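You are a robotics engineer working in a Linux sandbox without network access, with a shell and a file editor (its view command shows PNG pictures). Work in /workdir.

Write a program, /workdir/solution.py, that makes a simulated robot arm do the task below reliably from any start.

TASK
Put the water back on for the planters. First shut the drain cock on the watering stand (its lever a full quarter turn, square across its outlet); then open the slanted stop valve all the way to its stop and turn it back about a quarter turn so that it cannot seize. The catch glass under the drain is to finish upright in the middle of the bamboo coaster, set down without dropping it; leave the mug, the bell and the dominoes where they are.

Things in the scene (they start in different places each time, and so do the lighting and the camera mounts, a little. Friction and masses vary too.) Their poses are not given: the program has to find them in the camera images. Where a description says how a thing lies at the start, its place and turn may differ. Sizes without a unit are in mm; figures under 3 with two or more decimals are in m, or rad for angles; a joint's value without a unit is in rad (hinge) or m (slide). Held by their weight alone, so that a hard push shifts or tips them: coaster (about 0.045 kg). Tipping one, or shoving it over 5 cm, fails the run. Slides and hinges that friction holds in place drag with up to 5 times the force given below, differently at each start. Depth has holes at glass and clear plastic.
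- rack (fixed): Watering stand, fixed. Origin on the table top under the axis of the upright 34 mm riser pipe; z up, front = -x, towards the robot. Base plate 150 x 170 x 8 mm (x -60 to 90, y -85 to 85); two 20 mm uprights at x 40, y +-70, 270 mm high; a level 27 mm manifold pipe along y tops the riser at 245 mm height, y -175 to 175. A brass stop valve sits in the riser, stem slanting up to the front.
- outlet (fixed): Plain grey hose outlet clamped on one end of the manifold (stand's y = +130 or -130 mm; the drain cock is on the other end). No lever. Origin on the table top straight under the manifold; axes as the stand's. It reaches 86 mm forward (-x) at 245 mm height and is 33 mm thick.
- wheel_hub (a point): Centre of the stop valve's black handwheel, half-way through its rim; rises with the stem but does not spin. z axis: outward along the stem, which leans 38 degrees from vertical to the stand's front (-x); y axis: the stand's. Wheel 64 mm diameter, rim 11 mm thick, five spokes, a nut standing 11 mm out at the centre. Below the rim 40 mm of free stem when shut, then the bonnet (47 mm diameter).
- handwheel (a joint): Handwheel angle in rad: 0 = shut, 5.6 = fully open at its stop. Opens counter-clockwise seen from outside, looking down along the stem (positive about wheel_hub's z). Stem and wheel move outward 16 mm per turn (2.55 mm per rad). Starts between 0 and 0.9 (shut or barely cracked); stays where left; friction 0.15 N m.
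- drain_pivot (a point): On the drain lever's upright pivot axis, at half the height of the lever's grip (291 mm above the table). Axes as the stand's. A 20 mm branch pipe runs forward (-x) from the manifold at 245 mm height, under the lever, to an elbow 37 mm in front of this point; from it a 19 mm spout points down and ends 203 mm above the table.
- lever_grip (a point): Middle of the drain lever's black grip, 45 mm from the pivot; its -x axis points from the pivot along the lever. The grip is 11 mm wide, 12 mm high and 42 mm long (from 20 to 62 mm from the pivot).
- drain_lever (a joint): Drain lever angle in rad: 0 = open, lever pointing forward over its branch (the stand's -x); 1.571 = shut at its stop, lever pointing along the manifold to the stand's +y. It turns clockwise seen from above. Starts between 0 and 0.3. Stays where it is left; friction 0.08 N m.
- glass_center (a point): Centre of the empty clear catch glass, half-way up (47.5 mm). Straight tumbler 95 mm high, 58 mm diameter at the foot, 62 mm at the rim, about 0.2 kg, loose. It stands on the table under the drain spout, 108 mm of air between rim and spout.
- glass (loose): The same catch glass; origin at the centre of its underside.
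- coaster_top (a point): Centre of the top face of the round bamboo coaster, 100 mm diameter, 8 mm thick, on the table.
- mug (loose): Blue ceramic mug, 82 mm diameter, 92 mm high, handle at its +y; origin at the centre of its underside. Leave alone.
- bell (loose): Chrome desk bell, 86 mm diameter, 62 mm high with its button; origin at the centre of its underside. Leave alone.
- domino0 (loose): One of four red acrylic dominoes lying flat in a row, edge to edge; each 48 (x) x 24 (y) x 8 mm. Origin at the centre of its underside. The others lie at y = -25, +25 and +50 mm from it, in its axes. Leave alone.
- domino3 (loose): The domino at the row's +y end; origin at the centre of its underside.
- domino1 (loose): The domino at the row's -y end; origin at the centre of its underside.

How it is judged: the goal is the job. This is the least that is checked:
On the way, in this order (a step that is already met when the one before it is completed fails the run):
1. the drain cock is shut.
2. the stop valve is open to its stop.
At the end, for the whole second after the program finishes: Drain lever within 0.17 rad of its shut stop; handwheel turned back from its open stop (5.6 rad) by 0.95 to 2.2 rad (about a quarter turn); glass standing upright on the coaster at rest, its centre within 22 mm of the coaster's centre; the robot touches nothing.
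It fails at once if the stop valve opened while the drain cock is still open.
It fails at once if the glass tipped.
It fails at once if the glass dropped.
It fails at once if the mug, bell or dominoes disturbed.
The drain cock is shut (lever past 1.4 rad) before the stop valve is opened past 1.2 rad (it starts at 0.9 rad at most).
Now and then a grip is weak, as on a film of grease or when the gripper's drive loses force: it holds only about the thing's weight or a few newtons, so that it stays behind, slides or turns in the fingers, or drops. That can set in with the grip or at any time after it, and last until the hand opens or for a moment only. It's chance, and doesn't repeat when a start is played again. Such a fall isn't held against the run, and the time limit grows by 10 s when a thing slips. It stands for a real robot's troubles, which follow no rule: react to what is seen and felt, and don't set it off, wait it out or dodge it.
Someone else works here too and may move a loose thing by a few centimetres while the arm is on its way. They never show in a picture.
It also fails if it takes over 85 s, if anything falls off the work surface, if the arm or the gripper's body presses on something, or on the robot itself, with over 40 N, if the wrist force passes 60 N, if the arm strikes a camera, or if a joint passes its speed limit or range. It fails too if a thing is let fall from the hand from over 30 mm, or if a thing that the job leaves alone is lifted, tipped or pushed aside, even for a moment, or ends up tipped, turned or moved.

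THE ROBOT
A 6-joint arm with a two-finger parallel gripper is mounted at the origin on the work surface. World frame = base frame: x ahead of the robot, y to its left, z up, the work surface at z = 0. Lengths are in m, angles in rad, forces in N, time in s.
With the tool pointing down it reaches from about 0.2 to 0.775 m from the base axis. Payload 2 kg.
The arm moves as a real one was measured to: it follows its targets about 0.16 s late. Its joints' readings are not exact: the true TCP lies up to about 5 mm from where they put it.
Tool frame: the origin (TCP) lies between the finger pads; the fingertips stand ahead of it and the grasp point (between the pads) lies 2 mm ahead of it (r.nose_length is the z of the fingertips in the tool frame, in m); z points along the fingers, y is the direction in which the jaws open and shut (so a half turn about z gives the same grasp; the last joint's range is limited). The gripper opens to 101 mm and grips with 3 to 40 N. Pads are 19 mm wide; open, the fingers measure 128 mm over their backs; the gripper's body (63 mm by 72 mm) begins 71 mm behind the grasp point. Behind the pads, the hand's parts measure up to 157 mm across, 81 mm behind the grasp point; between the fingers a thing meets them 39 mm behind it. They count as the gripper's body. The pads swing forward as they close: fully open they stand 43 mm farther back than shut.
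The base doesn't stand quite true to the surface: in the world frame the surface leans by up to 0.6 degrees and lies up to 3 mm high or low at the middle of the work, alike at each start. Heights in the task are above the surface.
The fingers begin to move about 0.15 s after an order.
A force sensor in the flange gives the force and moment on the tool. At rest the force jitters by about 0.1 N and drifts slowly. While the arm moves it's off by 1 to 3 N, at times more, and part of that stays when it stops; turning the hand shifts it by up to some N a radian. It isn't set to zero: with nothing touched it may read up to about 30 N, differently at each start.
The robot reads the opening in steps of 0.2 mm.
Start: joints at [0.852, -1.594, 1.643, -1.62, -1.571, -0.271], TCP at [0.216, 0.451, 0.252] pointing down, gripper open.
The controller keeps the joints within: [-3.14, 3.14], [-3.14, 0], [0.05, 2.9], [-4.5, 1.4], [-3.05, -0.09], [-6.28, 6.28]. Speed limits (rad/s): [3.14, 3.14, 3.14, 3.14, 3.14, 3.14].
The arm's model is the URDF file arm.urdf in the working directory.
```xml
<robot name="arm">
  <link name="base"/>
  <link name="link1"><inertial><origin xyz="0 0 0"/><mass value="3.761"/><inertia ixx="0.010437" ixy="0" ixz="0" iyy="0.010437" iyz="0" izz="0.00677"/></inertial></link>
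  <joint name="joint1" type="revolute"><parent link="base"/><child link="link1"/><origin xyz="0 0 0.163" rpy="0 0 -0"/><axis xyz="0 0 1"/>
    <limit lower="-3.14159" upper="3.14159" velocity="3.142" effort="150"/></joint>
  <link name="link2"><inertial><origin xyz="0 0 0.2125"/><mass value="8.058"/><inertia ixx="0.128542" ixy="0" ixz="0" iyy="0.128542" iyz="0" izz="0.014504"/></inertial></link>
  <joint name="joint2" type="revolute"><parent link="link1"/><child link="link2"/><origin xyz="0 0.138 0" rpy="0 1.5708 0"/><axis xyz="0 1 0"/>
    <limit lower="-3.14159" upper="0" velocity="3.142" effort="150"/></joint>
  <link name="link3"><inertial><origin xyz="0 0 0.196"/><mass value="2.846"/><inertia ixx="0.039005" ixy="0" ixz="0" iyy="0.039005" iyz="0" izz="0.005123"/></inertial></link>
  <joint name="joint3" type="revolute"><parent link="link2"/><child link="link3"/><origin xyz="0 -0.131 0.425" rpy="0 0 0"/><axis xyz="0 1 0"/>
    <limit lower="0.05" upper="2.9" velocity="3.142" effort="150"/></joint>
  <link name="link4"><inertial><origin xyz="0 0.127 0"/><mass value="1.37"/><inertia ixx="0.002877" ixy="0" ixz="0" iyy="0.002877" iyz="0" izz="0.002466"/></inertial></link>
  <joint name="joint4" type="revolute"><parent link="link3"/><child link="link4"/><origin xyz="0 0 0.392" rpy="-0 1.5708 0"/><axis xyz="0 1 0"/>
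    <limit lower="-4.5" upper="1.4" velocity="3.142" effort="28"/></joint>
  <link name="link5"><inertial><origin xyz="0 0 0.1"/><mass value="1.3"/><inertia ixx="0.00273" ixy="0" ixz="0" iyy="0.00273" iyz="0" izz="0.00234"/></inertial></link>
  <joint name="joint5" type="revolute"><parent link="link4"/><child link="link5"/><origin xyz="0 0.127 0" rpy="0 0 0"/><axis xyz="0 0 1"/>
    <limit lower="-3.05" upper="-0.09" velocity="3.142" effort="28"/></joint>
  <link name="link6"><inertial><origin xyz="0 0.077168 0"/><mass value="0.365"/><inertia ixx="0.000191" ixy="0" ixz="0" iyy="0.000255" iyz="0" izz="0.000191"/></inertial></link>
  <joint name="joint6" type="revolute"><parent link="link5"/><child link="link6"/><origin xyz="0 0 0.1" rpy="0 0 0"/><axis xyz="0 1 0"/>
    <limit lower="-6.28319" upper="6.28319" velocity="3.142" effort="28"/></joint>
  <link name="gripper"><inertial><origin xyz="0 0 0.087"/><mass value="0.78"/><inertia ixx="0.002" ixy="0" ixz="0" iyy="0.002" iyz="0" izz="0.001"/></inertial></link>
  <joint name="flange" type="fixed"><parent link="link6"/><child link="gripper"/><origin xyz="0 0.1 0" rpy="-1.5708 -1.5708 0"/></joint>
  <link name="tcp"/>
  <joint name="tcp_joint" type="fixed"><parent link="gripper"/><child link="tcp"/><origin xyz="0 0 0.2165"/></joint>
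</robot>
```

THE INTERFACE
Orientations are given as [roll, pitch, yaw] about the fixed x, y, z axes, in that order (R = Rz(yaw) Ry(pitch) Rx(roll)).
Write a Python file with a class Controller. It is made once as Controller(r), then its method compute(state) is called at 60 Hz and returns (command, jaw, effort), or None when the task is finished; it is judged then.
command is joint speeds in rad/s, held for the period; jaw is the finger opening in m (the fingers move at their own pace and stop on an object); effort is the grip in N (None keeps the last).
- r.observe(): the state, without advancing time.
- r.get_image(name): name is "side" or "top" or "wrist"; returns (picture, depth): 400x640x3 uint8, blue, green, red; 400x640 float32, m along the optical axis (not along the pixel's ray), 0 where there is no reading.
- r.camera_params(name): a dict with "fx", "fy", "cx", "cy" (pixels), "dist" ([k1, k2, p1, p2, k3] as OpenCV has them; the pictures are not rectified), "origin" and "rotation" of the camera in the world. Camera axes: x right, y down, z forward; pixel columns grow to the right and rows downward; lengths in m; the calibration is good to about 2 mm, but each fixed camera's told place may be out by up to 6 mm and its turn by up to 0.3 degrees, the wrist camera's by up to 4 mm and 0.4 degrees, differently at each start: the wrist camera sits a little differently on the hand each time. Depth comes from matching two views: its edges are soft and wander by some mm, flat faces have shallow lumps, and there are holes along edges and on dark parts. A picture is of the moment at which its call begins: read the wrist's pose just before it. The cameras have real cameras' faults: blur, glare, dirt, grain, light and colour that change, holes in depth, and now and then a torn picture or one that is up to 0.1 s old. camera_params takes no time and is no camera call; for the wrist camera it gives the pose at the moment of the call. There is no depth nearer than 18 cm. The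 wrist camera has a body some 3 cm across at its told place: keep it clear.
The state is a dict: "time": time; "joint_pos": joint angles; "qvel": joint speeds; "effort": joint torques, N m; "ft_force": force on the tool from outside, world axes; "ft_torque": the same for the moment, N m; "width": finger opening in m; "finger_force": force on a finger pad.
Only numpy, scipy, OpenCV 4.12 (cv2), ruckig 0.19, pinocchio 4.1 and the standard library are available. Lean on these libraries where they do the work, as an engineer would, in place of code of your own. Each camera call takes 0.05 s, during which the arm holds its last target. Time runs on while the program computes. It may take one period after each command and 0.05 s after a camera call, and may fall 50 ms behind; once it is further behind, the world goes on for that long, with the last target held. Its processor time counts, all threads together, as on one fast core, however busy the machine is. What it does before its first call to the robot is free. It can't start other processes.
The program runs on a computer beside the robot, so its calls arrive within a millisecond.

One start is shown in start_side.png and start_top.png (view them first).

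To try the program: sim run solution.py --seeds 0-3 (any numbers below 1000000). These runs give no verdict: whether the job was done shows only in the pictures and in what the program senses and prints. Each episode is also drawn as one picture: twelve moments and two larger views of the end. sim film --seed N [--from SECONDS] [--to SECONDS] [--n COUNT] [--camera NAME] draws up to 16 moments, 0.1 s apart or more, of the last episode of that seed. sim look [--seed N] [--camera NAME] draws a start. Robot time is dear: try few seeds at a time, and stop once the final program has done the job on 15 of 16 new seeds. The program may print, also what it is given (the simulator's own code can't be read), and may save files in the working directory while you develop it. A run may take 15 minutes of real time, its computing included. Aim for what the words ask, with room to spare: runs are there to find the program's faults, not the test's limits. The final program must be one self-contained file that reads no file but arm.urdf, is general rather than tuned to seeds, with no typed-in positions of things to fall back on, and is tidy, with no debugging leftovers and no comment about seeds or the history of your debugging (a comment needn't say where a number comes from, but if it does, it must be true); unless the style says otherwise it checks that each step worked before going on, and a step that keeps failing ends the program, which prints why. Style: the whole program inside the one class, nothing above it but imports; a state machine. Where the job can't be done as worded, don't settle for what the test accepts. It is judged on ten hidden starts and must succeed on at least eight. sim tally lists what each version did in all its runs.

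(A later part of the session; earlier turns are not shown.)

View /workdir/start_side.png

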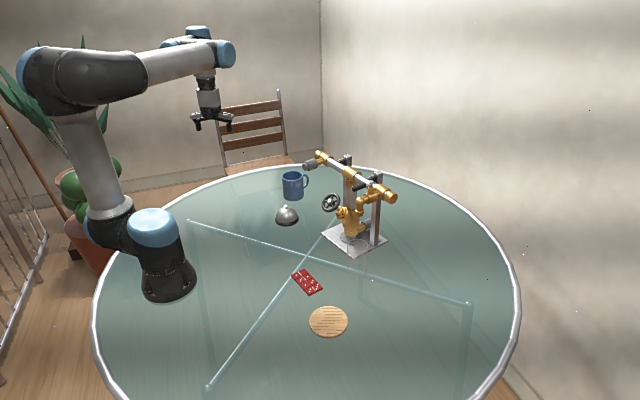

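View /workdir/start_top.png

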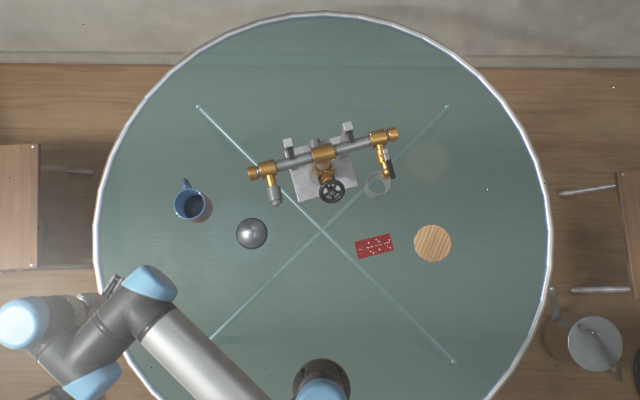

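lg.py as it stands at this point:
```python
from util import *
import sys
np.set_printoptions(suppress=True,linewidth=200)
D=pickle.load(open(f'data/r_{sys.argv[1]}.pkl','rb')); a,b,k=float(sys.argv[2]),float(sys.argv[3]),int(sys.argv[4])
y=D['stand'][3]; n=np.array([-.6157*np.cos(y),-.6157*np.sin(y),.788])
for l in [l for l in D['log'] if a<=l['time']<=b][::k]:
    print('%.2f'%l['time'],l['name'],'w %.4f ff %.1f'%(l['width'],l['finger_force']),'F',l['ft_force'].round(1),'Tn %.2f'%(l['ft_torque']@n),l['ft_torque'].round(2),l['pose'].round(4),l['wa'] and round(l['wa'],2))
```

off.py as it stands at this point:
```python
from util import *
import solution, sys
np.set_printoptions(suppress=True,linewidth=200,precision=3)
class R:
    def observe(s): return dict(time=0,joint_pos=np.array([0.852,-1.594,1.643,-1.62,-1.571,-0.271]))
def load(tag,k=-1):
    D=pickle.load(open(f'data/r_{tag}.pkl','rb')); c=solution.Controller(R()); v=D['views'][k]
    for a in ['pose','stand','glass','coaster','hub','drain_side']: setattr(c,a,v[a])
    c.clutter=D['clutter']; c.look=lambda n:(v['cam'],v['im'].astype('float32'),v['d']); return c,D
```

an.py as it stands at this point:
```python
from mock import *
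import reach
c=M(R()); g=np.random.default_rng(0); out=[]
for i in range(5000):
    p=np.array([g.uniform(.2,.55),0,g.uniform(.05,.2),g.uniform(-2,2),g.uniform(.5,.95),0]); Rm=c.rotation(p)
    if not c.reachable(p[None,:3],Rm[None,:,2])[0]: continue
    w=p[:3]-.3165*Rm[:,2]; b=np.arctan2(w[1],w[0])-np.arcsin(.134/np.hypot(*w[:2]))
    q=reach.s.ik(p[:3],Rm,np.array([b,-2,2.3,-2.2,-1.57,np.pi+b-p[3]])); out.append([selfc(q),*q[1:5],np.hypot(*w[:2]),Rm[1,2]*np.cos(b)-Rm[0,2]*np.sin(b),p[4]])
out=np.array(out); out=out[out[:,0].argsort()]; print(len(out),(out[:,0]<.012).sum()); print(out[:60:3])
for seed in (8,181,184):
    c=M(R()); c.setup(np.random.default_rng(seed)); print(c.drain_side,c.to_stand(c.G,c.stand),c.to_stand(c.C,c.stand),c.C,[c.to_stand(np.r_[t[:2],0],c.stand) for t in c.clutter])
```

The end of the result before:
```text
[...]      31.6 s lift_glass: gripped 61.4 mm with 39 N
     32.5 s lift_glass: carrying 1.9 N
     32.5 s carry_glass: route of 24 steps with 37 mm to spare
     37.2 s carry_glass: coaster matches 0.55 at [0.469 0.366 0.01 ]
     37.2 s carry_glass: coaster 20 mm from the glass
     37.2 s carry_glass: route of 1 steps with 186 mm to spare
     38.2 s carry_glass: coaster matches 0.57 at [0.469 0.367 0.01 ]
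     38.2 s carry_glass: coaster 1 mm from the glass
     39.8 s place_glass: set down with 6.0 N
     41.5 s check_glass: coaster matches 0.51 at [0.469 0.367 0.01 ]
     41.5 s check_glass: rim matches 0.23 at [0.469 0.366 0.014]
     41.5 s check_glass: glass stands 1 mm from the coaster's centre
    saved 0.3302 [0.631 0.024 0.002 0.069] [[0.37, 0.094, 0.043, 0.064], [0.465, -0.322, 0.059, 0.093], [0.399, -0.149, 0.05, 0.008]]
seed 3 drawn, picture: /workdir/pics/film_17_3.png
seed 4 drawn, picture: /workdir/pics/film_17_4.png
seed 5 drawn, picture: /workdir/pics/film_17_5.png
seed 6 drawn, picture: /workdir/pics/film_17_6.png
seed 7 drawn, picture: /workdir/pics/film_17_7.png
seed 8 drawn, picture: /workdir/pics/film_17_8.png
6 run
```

```bash
cd /workdir; python3 lg.py 0.3082 17.6 19.7 6; python3 lg.py 0.3082 23 24.4 6; python3 lg.py 0.3082 28 29.6 6
cat > an.py <<'E'
from off import *
c,D=load('0.3082')
for l in [l for l in D['log'] if 40.7<l['time']<43.3][::3]:
    c.state=l; print('%.2f'%l['time'],l['name'],l['width'],round(l['finger_force'],1),l['ft_torque']@c.sensed_tcp()[1],l['pose'])
I=[]
for v in D['views']:
    if v['n']=='top': I.append(np.hstack([v['im'],hmap(v['cam'],v['d'],-.03,.1)])); 
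cv2.imwrite('m.png',np.vstack([I[0],I[1],I[3],I[4]]))
for t in ['0.3227','0.2993','0.3353','0.2950','0.3302']:
    c,D=load(t); L=[l for l in D['log'] if l['name']=='carry_glass']; M=[]
    for l in L: c.state=l; M.append(l['ft_torque']@c.sensed_tcp()[1])
    M=np.array(M); M=np.array([M[i:i+6].mean(0) for i in range(len(M)-6)]); print((M-M[0]).max(0),(M-M[0]).min(0),np.ptp([l['width'] for l in L]),min(l['finger_force'] for l in L))
E
python3 an.py
```

View /workdir/m.png

```text
17.60 turn_wheel w 0.0629 ff 41.7 F [-5.4 -6.  -0. ] Tn -0.29 [0.76 1.57 0.24] [ 0.5331 -0.0664  0.1669  0.0042  0.6632 -0.0033] 0.72
17.70 turn_wheel w 0.0626 ff 43.7 F [-0.9 -6.9 -2.9] Tn -0.47 [ 0.66  0.91 -0.08] [ 0.533  -0.0664  0.1669  0.0042  0.6632 -0.04  ] 0.76
17.80 turn_wheel w 0.0626 ff 44.3 F [ 0.8 -7.  -3.3] Tn -0.48 [ 0.59  0.7  -0.14] [ 0.5329 -0.0664  0.1671  0.0042  0.6632 -0.1167] 0.83
17.90 turn_wheel w 0.0626 ff 44.4 F [ 1.7 -8.2 -3.6] Tn -0.48 [ 0.54  0.61 -0.19] [ 0.5327 -0.0664  0.1673  0.0042  0.6632 -0.2333] 0.95
18.00 turn_wheel w 0.0626 ff 44.5 F [ 1.8 -7.8 -3.4] Tn -0.54 [ 0.53  0.67 -0.28] [ 0.5325 -0.0664  0.1676  0.0042  0.6632 -0.3811] 1.1
18.10 turn_wheel w 0.0626 ff 44.5 F [ 2.5 -6.8 -2.9] Tn -0.53 [ 0.52  0.68 -0.27] [ 0.5322 -0.0664  0.1679  0.0042  0.6632 -0.5311] 1.25
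18.20 turn_wheel w 0.0626 ff 44.5 F [ 1.5 -8.1 -1.6] Tn -0.57 [ 0.44  0.67 -0.38] [ 0.532  -0.0664  0.1682  0.0042  0.6632 -0.6811] 1.4
18.30 turn_wheel w 0.0626 ff 44.5 F [ 1.3 -7.3 -3.9] Tn -0.57 [ 0.41  0.67 -0.4 ] [ 0.5318 -0.0664  0.1685  0.0042  0.6632 -0.8311] 1.55
18.40 turn_wheel w 0.0626 ff 44.6 F [ 2.5 -8.3 -2.2] Tn -0.58 [ 0.34  0.59 -0.47] [ 0.5315 -0.0664  0.1688  0.0042  0.6632 -0.9811] 1.7
18.50 turn_wheel w 0.0626 ff 44.7 F [ 4.4 -9.4 -3. ] Tn -0.59 [ 0.29  0.55 -0.53] [ 0.5313 -0.0663  0.1691  0.0042  0.6632 -1.1311] 1.85
18.60 turn_wheel w 0.0626 ff 44.8 F [ 4.4 -7.8 -2.9] Tn -0.56 [ 0.24  0.51 -0.52] [ 0.5311 -0.0663  0.1694  0.0042  0.6632 -1.2811] 2.0
18.70 turn_wheel w 0.0626 ff 44.8 F [ 4.2 -6.9 -2.5] Tn -0.54 [ 0.21  0.52 -0.51] [ 0.5309 -0.0663  0.1697  0.0042  0.6632 -1.4311] 2.15
18.80 turn_wheel w 0.0626 ff 44.8 F [ 3.5 -7.5 -1.9] Tn -0.54 [ 0.19  0.49 -0.54] [ 0.5307 -0.0663  0.17    0.0042  0.6632 -1.5811] 2.3
18.90 turn_wheel w 0.0626 ff 44.8 F [ 2.5 -7.5 -1.8] Tn -0.51 [ 0.16  0.4  -0.52] [ 0.5304 -0.0663  0.1703  0.0042  0.6632 -1.7311] 2.45
19.00 turn_wheel w 0.0626 ff 44.9 F [ 3.5 -6.5 -3. ] Tn -0.44 [ 0.15  0.4  -0.44] [ 0.5302 -0.0663  0.1706  0.0042  0.6632 -1.8811] 2.6
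19.10 turn_wheel w 0.0626 ff 44.9 F [ 3.9 -7.4 -3.1] Tn -0.41 [ 0.13  0.35 -0.42] [ 0.53   -0.0663  0.1709  0.0042  0.6632 -2.0311] 2.75
19.20 turn_wheel w 0.0626 ff 44.9 F [ 4.5 -6.9 -1.8] Tn -0.38 [ 0.15  0.26 -0.36] [ 0.5297 -0.0663  0.1712  0.0042  0.6632 -2.1811] 2.9
19.30 turn_wheel w 0.0626 ff 44.9 F [ 4.9 -7.4 -1.6] Tn -0.36 [ 0.15  0.22 -0.34] [ 0.5295 -0.0663  0.1715  0.0042  0.6632 -2.3311] 3.05
19.40 turn_wheel w 0.0626 ff 44.9 F [ 3.  -7.1 -0.1] Tn -0.30 [ 0.17  0.24 -0.25] [ 0.5293 -0.0663  0.1718  0.0042  0.6632 -2.4811] 3.2
19.50 turn_wheel w 0.0626 ff 44.9 F [ 3.5 -6.8 -2.8] Tn -0.24 [ 0.13  0.3  -0.2 ] [ 0.5292 -0.0663  0.172   0.0042  0.6632 -2.5561] 3.27
19.60 turn_wheel w 0.0626 ff 44.9 F [ 4.1 -5.8 -2.2] Tn -0.17 [ 0.13  0.31 -0.11] [ 0.5292 -0.0663  0.172   0.0042  0.6632 -2.5561] 3.27
19.70 turn_wheel w 0.0719 ff 0.0 F [ 1.  -6.6 -0.7] Tn -0.00 [-0.39  1.05 -0.31] [ 0.5292 -0.0663  0.172   0.0042  0.6632 -2.5561] 3.27
23.00 turn_wheel w 0.0629 ff 37.0 F [-12.5  -3.1  10. ] Tn -0.01 [0.85 2.12 0.67] [ 0.5294 -0.0665  0.1717  0.0042  0.6632 -2.5561] 3.23
23.10 turn_wheel w 0.0629 ff 39.9 F [-5.9 -4.7  5.4] Tn 0.01 [0.47 1.37 0.38] [ 0.5293 -0.0665  0.1718  0.0042  0.6632 -2.5561] 3.23
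23.20 turn_wheel w 0.0629 ff 42.4 F [-0.6 -5.9  2.2] Tn 0.01 [0.19 0.66 0.16] [ 0.5292 -0.0664  0.1719  0.0042  0.6632 -2.5672] 3.25
23.30 turn_wheel w 0.0626 ff 43.5 F [ 1.1 -5.9  0.6] Tn -0.12 [ 0.19  0.32 -0.01] [ 0.5292 -0.0664  0.172   0.0042  0.6632 -2.6172] 3.3
23.40 turn_wheel w 0.0626 ff 43.8 F [ 3.1 -6.2  1. ] Tn -0.15 [ 0.19  0.17 -0.04] [ 0.529  -0.0664  0.1722  0.0042  0.6632 -2.7072] 3.39
23.50 turn_wheel w 0.0626 ff 43.9 F [ 3.2 -5.   0.2] Tn -0.13 [ 0.17  0.15 -0.03] [ 0.5288 -0.0664  0.1724  0.0042  0.6632 -2.8372] 3.52
23.60 turn_wheel w 0.0626 ff 43.9 F [ 1.1 -6.1 -0.3] Tn -0.09 [0.21 0.22 0.05] [ 0.5286 -0.0664  0.1727  0.0042  0.6632 -2.9872] 3.67
23.70 turn_wheel w 0.0626 ff 43.9 F [ 1.9 -4.9 -0.9] Tn -0.08 [0.29 0.19 0.12] [ 0.5283 -0.0665  0.173   0.0042  0.6632 -3.1372] 3.82
23.80 turn_wheel w 0.0626 ff 43.9 F [ 2.9 -5.3 -1.5] Tn -0.02 [0.27 0.22 0.19] [ 0.5281 -0.0665  0.1733  0.0042  0.6632 -3.2872] 3.97
23.90 turn_wheel w 0.0626 ff 43.9 F [ 3.  -2.8  0.5] Tn -0.05 [0.39 0.18 0.25] [ 0.5279 -0.0664  0.1736  0.0042  0.6632 -3.4372] 4.12
24.00 turn_wheel w 0.0626 ff 43.9 F [ 2.  -3.5  1. ] Tn -0.01 [0.43 0.28 0.32] [ 0.5276 -0.0664  0.1739  0.0042  0.6632 -3.5872] 4.27
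24.10 turn_wheel w 0.0626 ff 43.9 F [ 2.1 -3.5 -0.4] Tn 0.02 [0.44 0.39 0.37] [ 0.5274 -0.0664  0.1742  0.0042  0.6632 -3.7372] 4.42
24.20 turn_wheel w 0.0626 ff 44.0 F [ 0.5 -2.8 -1.2] Tn 0.07 [0.42 0.44 0.42] [ 0.5272 -0.0664  0.1746  0.0042  0.6632 -3.8872] 4.57
24.30 turn_wheel w 0.0626 ff 44.0 F [ 0.9 -0.9 -0. ] Tn 0.04 [0.52 0.51 0.45] [ 0.5269 -0.0664  0.1749  0.0042  0.6632 -4.0372] 4.72
24.40 turn_wheel w 0.0626 ff 44.0 F [ 0.3 -1.2 -0.6] Tn 0.05 [0.54 0.6  0.49] [ 0.5269 -0.0664  0.1749  0.0042  0.6632 -4.0622] 4.74
28.00 turn_wheel w 0.0629 ff 42.0 F [-4.6 -5.4 -0. ] Tn 0.25 [-0.22  1.84  0.15] [ 0.5268 -0.0665  0.1748  0.0042  0.6632 -4.0689] 4.69
28.10 turn_wheel w 0.0626 ff 43.8 F [-0.  -6.1 -2.2] Tn 0.11 [-0.31  1.19 -0.1 ] [ 0.5267 -0.0665  0.1749  0.0042  0.6632 -4.1122] 4.73
28.20 turn_wheel w 0.0626 ff 44.4 F [ 1.7 -5.9 -3.1] Tn 0.09 [-0.37  0.96 -0.17] [ 0.5266 -0.0665  0.175   0.0042  0.6632 -4.1956] 4.81
28.30 turn_wheel w 0.0626 ff 44.7 F [ 1.8 -6.1 -3.1] Tn 0.07 [-0.41  0.85 -0.23] [ 0.5264 -0.0665  0.1753  0.0042  0.6632 -4.3189] 4.94
28.40 turn_wheel w 0.0626 ff 45.0 F [ 3.9 -6.7 -3.9] Tn 0.06 [-0.48  0.69 -0.3 ] [ 0.5261 -0.0665  0.1756  0.0042  0.6632 -4.4683] 5.09
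28.50 turn_wheel w 0.0626 ff 45.3 F [ 3.2 -6.7 -4.1] Tn 0.04 [-0.54  0.53 -0.37] [ 0.526  -0.0665  0.1758  0.0042  0.6632 -4.6042] 5.22
28.60 turn_wheel w 0.0626 ff 45.5 F [ 2.6 -6.1 -5.6] Tn -0.03 [-0.49  0.45 -0.42] [ 0.5258 -0.0665  0.176   0.0042  0.6632 -4.7046] 5.32
28.70 turn_wheel w 0.0626 ff 45.6 F [ 2.9 -7.7 -5. ] Tn -0.00 [-0.58  0.29 -0.45] [ 0.5257 -0.0665  0.1762  0.0042  0.6632 -4.7784] 5.4
28.80 turn_wheel w 0.0626 ff 45.6 F [ 2.2 -7.4 -5.1] Tn -0.02 [-0.57  0.26 -0.46] [ 0.5257 -0.0665  0.1763  0.0042  0.6632 -4.8326] 5.45
28.90 turn_wheel w 0.0626 ff 45.6 F [ 2.6 -7.5 -5.2] Tn -0.06 [-0.52  0.24 -0.48] [ 0.5256 -0.0665  0.1763  0.0042  0.6632 -4.8725] 5.49
29.00 turn_wheel w 0.0626 ff 45.7 F [ 2.9 -7.  -4.7] Tn -0.06 [-0.49  0.25 -0.45] [ 0.5256 -0.0665  0.1764  0.0042  0.6632 -4.9033] 5.52
29.10 turn_wheel w 0.0626 ff 45.7 F [ 2.3 -7.4 -4.4] Tn -0.05 [-0.47  0.32 -0.44] [ 0.5256 -0.0665  0.1764  0.0042  0.6632 -4.9333] 5.55
29.20 turn_wheel w 0.0626 ff 45.8 F [ 2.1 -7.8 -3.1] Tn -0.04 [-0.47  0.35 -0.42] [ 0.5255 -0.0665  0.1765  0.0042  0.6632 -4.9633] 5.58
29.30 turn_wheel w 0.0626 ff 45.8 F [ 1.4 -7.1 -3.1] Tn -0.07 [-0.41  0.37 -0.41] [ 0.5255 -0.0665  0.1766  0.0042  0.6632 -4.9933] 5.61
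29.40 turn_wheel w 0.0626 ff 45.8 F [ 1.7 -8.2 -3.6] Tn -0.07 [-0.45  0.37 -0.44] [ 0.5254 -0.0665  0.1766  0.0042  0.6632 -5.0233] 5.64
29.50 turn_wheel w 0.0626 ff 45.8 F [ 2.  -7.2 -3. ] Tn -0.83 [ 0.03  0.17 -1.04] [ 0.5254 -0.0665  0.1766  0.0042  0.6632 -5.0372] 5.65
29.60 turn_wheel w 0.0626 ff 45.8 F [ 2.8 -7.4 -2.5] Tn -1.63 [ 0.57 -0.04 -1.62] [ 0.5255 -0.0665  0.1766  0.0042  0.6632 -5.0101] 5.62
40.72 lift_glass 0.060706 40.6 [0.53  1.682 0.314] [ 0.526  0.065  0.081  0.004  0.663 -6.283]
40.77 lift_glass 0.060706 40.6 [0.536 1.674 0.314] [ 0.526  0.065  0.081  0.004  0.663 -6.283]
40.82 lift_glass 0.060706 40.6 [0.526 1.689 0.3  ] [ 0.526  0.065  0.081  0.004  0.663 -6.283]
40.87 lift_glass 0.060706 40.6 [0.53  1.677 0.301] [ 0.526  0.065  0.081  0.004  0.663 -6.283]
40.92 carry_glass 0.060706 40.6 [0.545 1.685 0.304] [ 0.526  0.065  0.081  0.004  0.663 -6.283]
41.07 carry_glass 0.060706 40.6 [0.546 1.677 0.309] [ 0.526  0.066  0.081  0.001  0.663 -6.283]
41.12 carry_glass 0.060706 40.6 [0.578 1.662 0.298] [ 0.526  0.066  0.081 -0.013  0.663 -6.283]
41.17 carry_glass 0.060706 40.6 [0.574 1.64  0.28 ] [ 0.526  0.068  0.081 -0.043  0.663 -6.283]
41.22 carry_glass 0.060706 40.6 [0.594 1.672 0.283] [ 0.526  0.071  0.081 -0.089  0.663 -6.283]
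41.27 carry_glass 0.060706 40.6 [0.616 1.672 0.276] [ 0.526  0.075  0.081 -0.151  0.663 -6.283]
41.32 carry_glass 0.060706 40.6 [0.68  1.635 0.269] [ 0.526  0.08   0.081 -0.223  0.663 -6.283]
41.37 carry_glass 0.060706 40.6 [0.733 1.639 0.276] [ 0.526  0.087  0.081 -0.273  0.663 -6.283]
41.42 carry_glass 0.060706 40.6 [0.66  1.605 0.254] [ 0.526  0.093  0.081 -0.296  0.663 -6.283]
41.47 carry_glass 0.060706 40.6 [0.484 1.587 0.237] [ 0.526  0.1    0.081 -0.305  0.663 -6.283]
41.52 carry_glass 0.060706 40.6 [0.446 1.618 0.267] [ 0.526  0.106  0.081 -0.309  0.663 -6.283]
41.57 carry_glass 0.060706 40.6 [0.357 1.6   0.22 ] [ 0.526  0.113  0.081 -0.31   0.663 -6.283]
41.62 carry_glass 0.060706 40.5 [0.37  1.602 0.235] [ 0.526  0.119  0.081 -0.311  0.663 -6.283]
41.67 carry_glass 0.060706 40.5 [0.423 1.577 0.218] [ 0.526  0.126  0.081 -0.313  0.663 -6.283]
41.72 carry_glass 0.060706 40.5 [0.446 1.587 0.235] [ 0.527  0.132  0.081 -0.319  0.663 -6.283]
41.77 carry_glass 0.060706 40.5 [0.405 1.605 0.219] [ 0.528  0.139  0.081 -0.336  0.663 -6.283]
41.82 carry_glass 0.060706 40.5 [0.454 1.63  0.23 ] [ 0.53   0.145  0.081 -0.372  0.663 -6.283]
41.87 carry_glass 0.060706 40.6 [0.479 1.66  0.232] [ 0.533  0.15   0.081 -0.431  0.663 -6.283]
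41.92 carry_glass 0.060706 40.6 [0.508 1.652 0.197] [ 0.538  0.155  0.081 -0.498  0.663 -6.283]
41.97 carry_glass 0.060706 40.6 [0.486 1.664 0.212] [ 0.543  0.16   0.081 -0.556  0.663 -6.283]
42.02 carry_glass 0.060706 40.6 [0.397 1.657 0.209] [ 0.547  0.164  0.081 -0.592  0.663 -6.283]
42.07 carry_glass 0.060706 40.6 [0.349 1.645 0.215] [ 0.552  0.169  0.081 -0.612  0.663 -6.283]
42.12 carry_glass 0.060706 40.6 [0.301 1.544 0.179] [ 0.556  0.173  0.081 -0.62   0.663 -6.283]
42.17 carry_glass 0.060706 40.6 [0.295 1.547 0.181] [ 0.561  0.178  0.081 -0.623  0.663 -6.283]
42.22 carry_glass 0.060706 40.5 [0.258 1.534 0.149] [ 0.566  0.182  0.081 -0.624  0.663 -6.283]
42.27 carry_glass 0.060706 40.5 [0.277 1.551 0.168] [ 0.57   0.187  0.081 -0.624  0.663 -6.283]
42.32 carry_glass 0.060706 40.5 [0.293 1.519 0.151] [ 0.574  0.192  0.081 -0.624  0.663 -6.283]
42.37 carry_glass 0.060706 40.5 [0.263 1.537 0.146] [ 0.578  0.197  0.081 -0.624  0.663 -6.283]
42.42 carry_glass 0.060706 40.5 [0.254 1.557 0.156] [ 0.582  0.203  0.081 -0.624  0.663 -6.283]
42.47 carry_glass 0.060706 40.6 [0.285 1.52  0.161] [ 0.584  0.209  0.081 -0.624  0.663 -6.283]
42.52 carry_glass 0.060706 40.6 [0.286 1.473 0.154] [ 0.585  0.215  0.081 -0.624  0.663 -6.283]
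42.57 carry_glass 0.060706 40.6 [0.316 1.428 0.151] [ 0.584  0.216  0.081 -0.624  0.663 -6.283]
42.62 carry_glass 0.060706 40.6 [0.091 1.563 0.172] [ 0.582  0.207  0.081 -0.624  0.663 -6.283]
42.67 recover_glass 0.060706 40.6 [-0.193  1.652  0.159] [ 0.581  0.201  0.081 -0.624  0.663 -6.283]
42.72 recover_glass 0.060706 40.6 [0.069 1.622 0.128] [ 0.581  0.201  0.081 -0.624  0.663 -6.283]
42.77 recover_glass 0.060706 40.6 [0.319 1.519 0.122] [ 0.581  0.201  0.081 -0.624  0.663 -6.283]
42.82 recover_glass 0.060706 40.6 [0.338 1.523 0.142] [ 0.581  0.201  0.081 -0.624  0.663 -6.283]
42.87 recover_glass 0.060706 40.6 [0.295 1.578 0.154] [ 0.581  0.201  0.081 -0.624  0.663 -6.283]
42.92 recover_glass 0.060706 40.6 [0.267 1.528 0.132] [ 0.581  0.201  0.08  -0.624  0.663 -6.283]
42.97 recover_glass 0.060706 40.6 [0.257 1.57  0.147] [ 0.581  0.201  0.08  -0.624  0.663 -6.283]
43.02 recover_glass 0.060706 40.6 [0.256 1.557 0.154] [ 0.581  0.201  0.079 -0.624  0.663 -6.283]
43.07 recover_glass 0.060706 40.6 [0.261 1.552 0.147] [ 0.581  0.201  0.079 -0.624  0.663 -6.283]
43.12 recover_glass 0.060706 40.6 [0.254 1.573 0.156] [ 0.581  0.201  0.078 -0.624  0.663 -6.283]
43.17 recover_glass 0.060706 40.6 [0.252 1.569 0.154] [ 0.581  0.201  0.078 -0.624  0.663 -6.283]
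43.22 recover_glass 0.060706 40.6 [0.283 1.544 0.142] [ 0.581  0.201  0.077 -0.624  0.663 -6.283]
43.27 recover_glass 0.060706 40.6 [0.262 1.524 0.129] [ 0.581  0.201  0.077 -0.624  0.663 -6.283]
[0.145 0.08  0.007] [-0.123 -0.068 -0.015] 0.0 41.847290903647036
[0.18  0.059 0.062] [-0.08  -0.1   -0.001] 0.0 39.94177431109165
[0.097 0.038 0.045] [-0.11  -0.102 -0.003] 0.0 45.314720360408955
[0.062 0.094 0.004] [-0.099 -0.067 -0.012] 0.0 39.70553136110897
[0.074 0.069 0.006] [-0.111 -0.071 -0.028] 0.0 39.1138330429003
```

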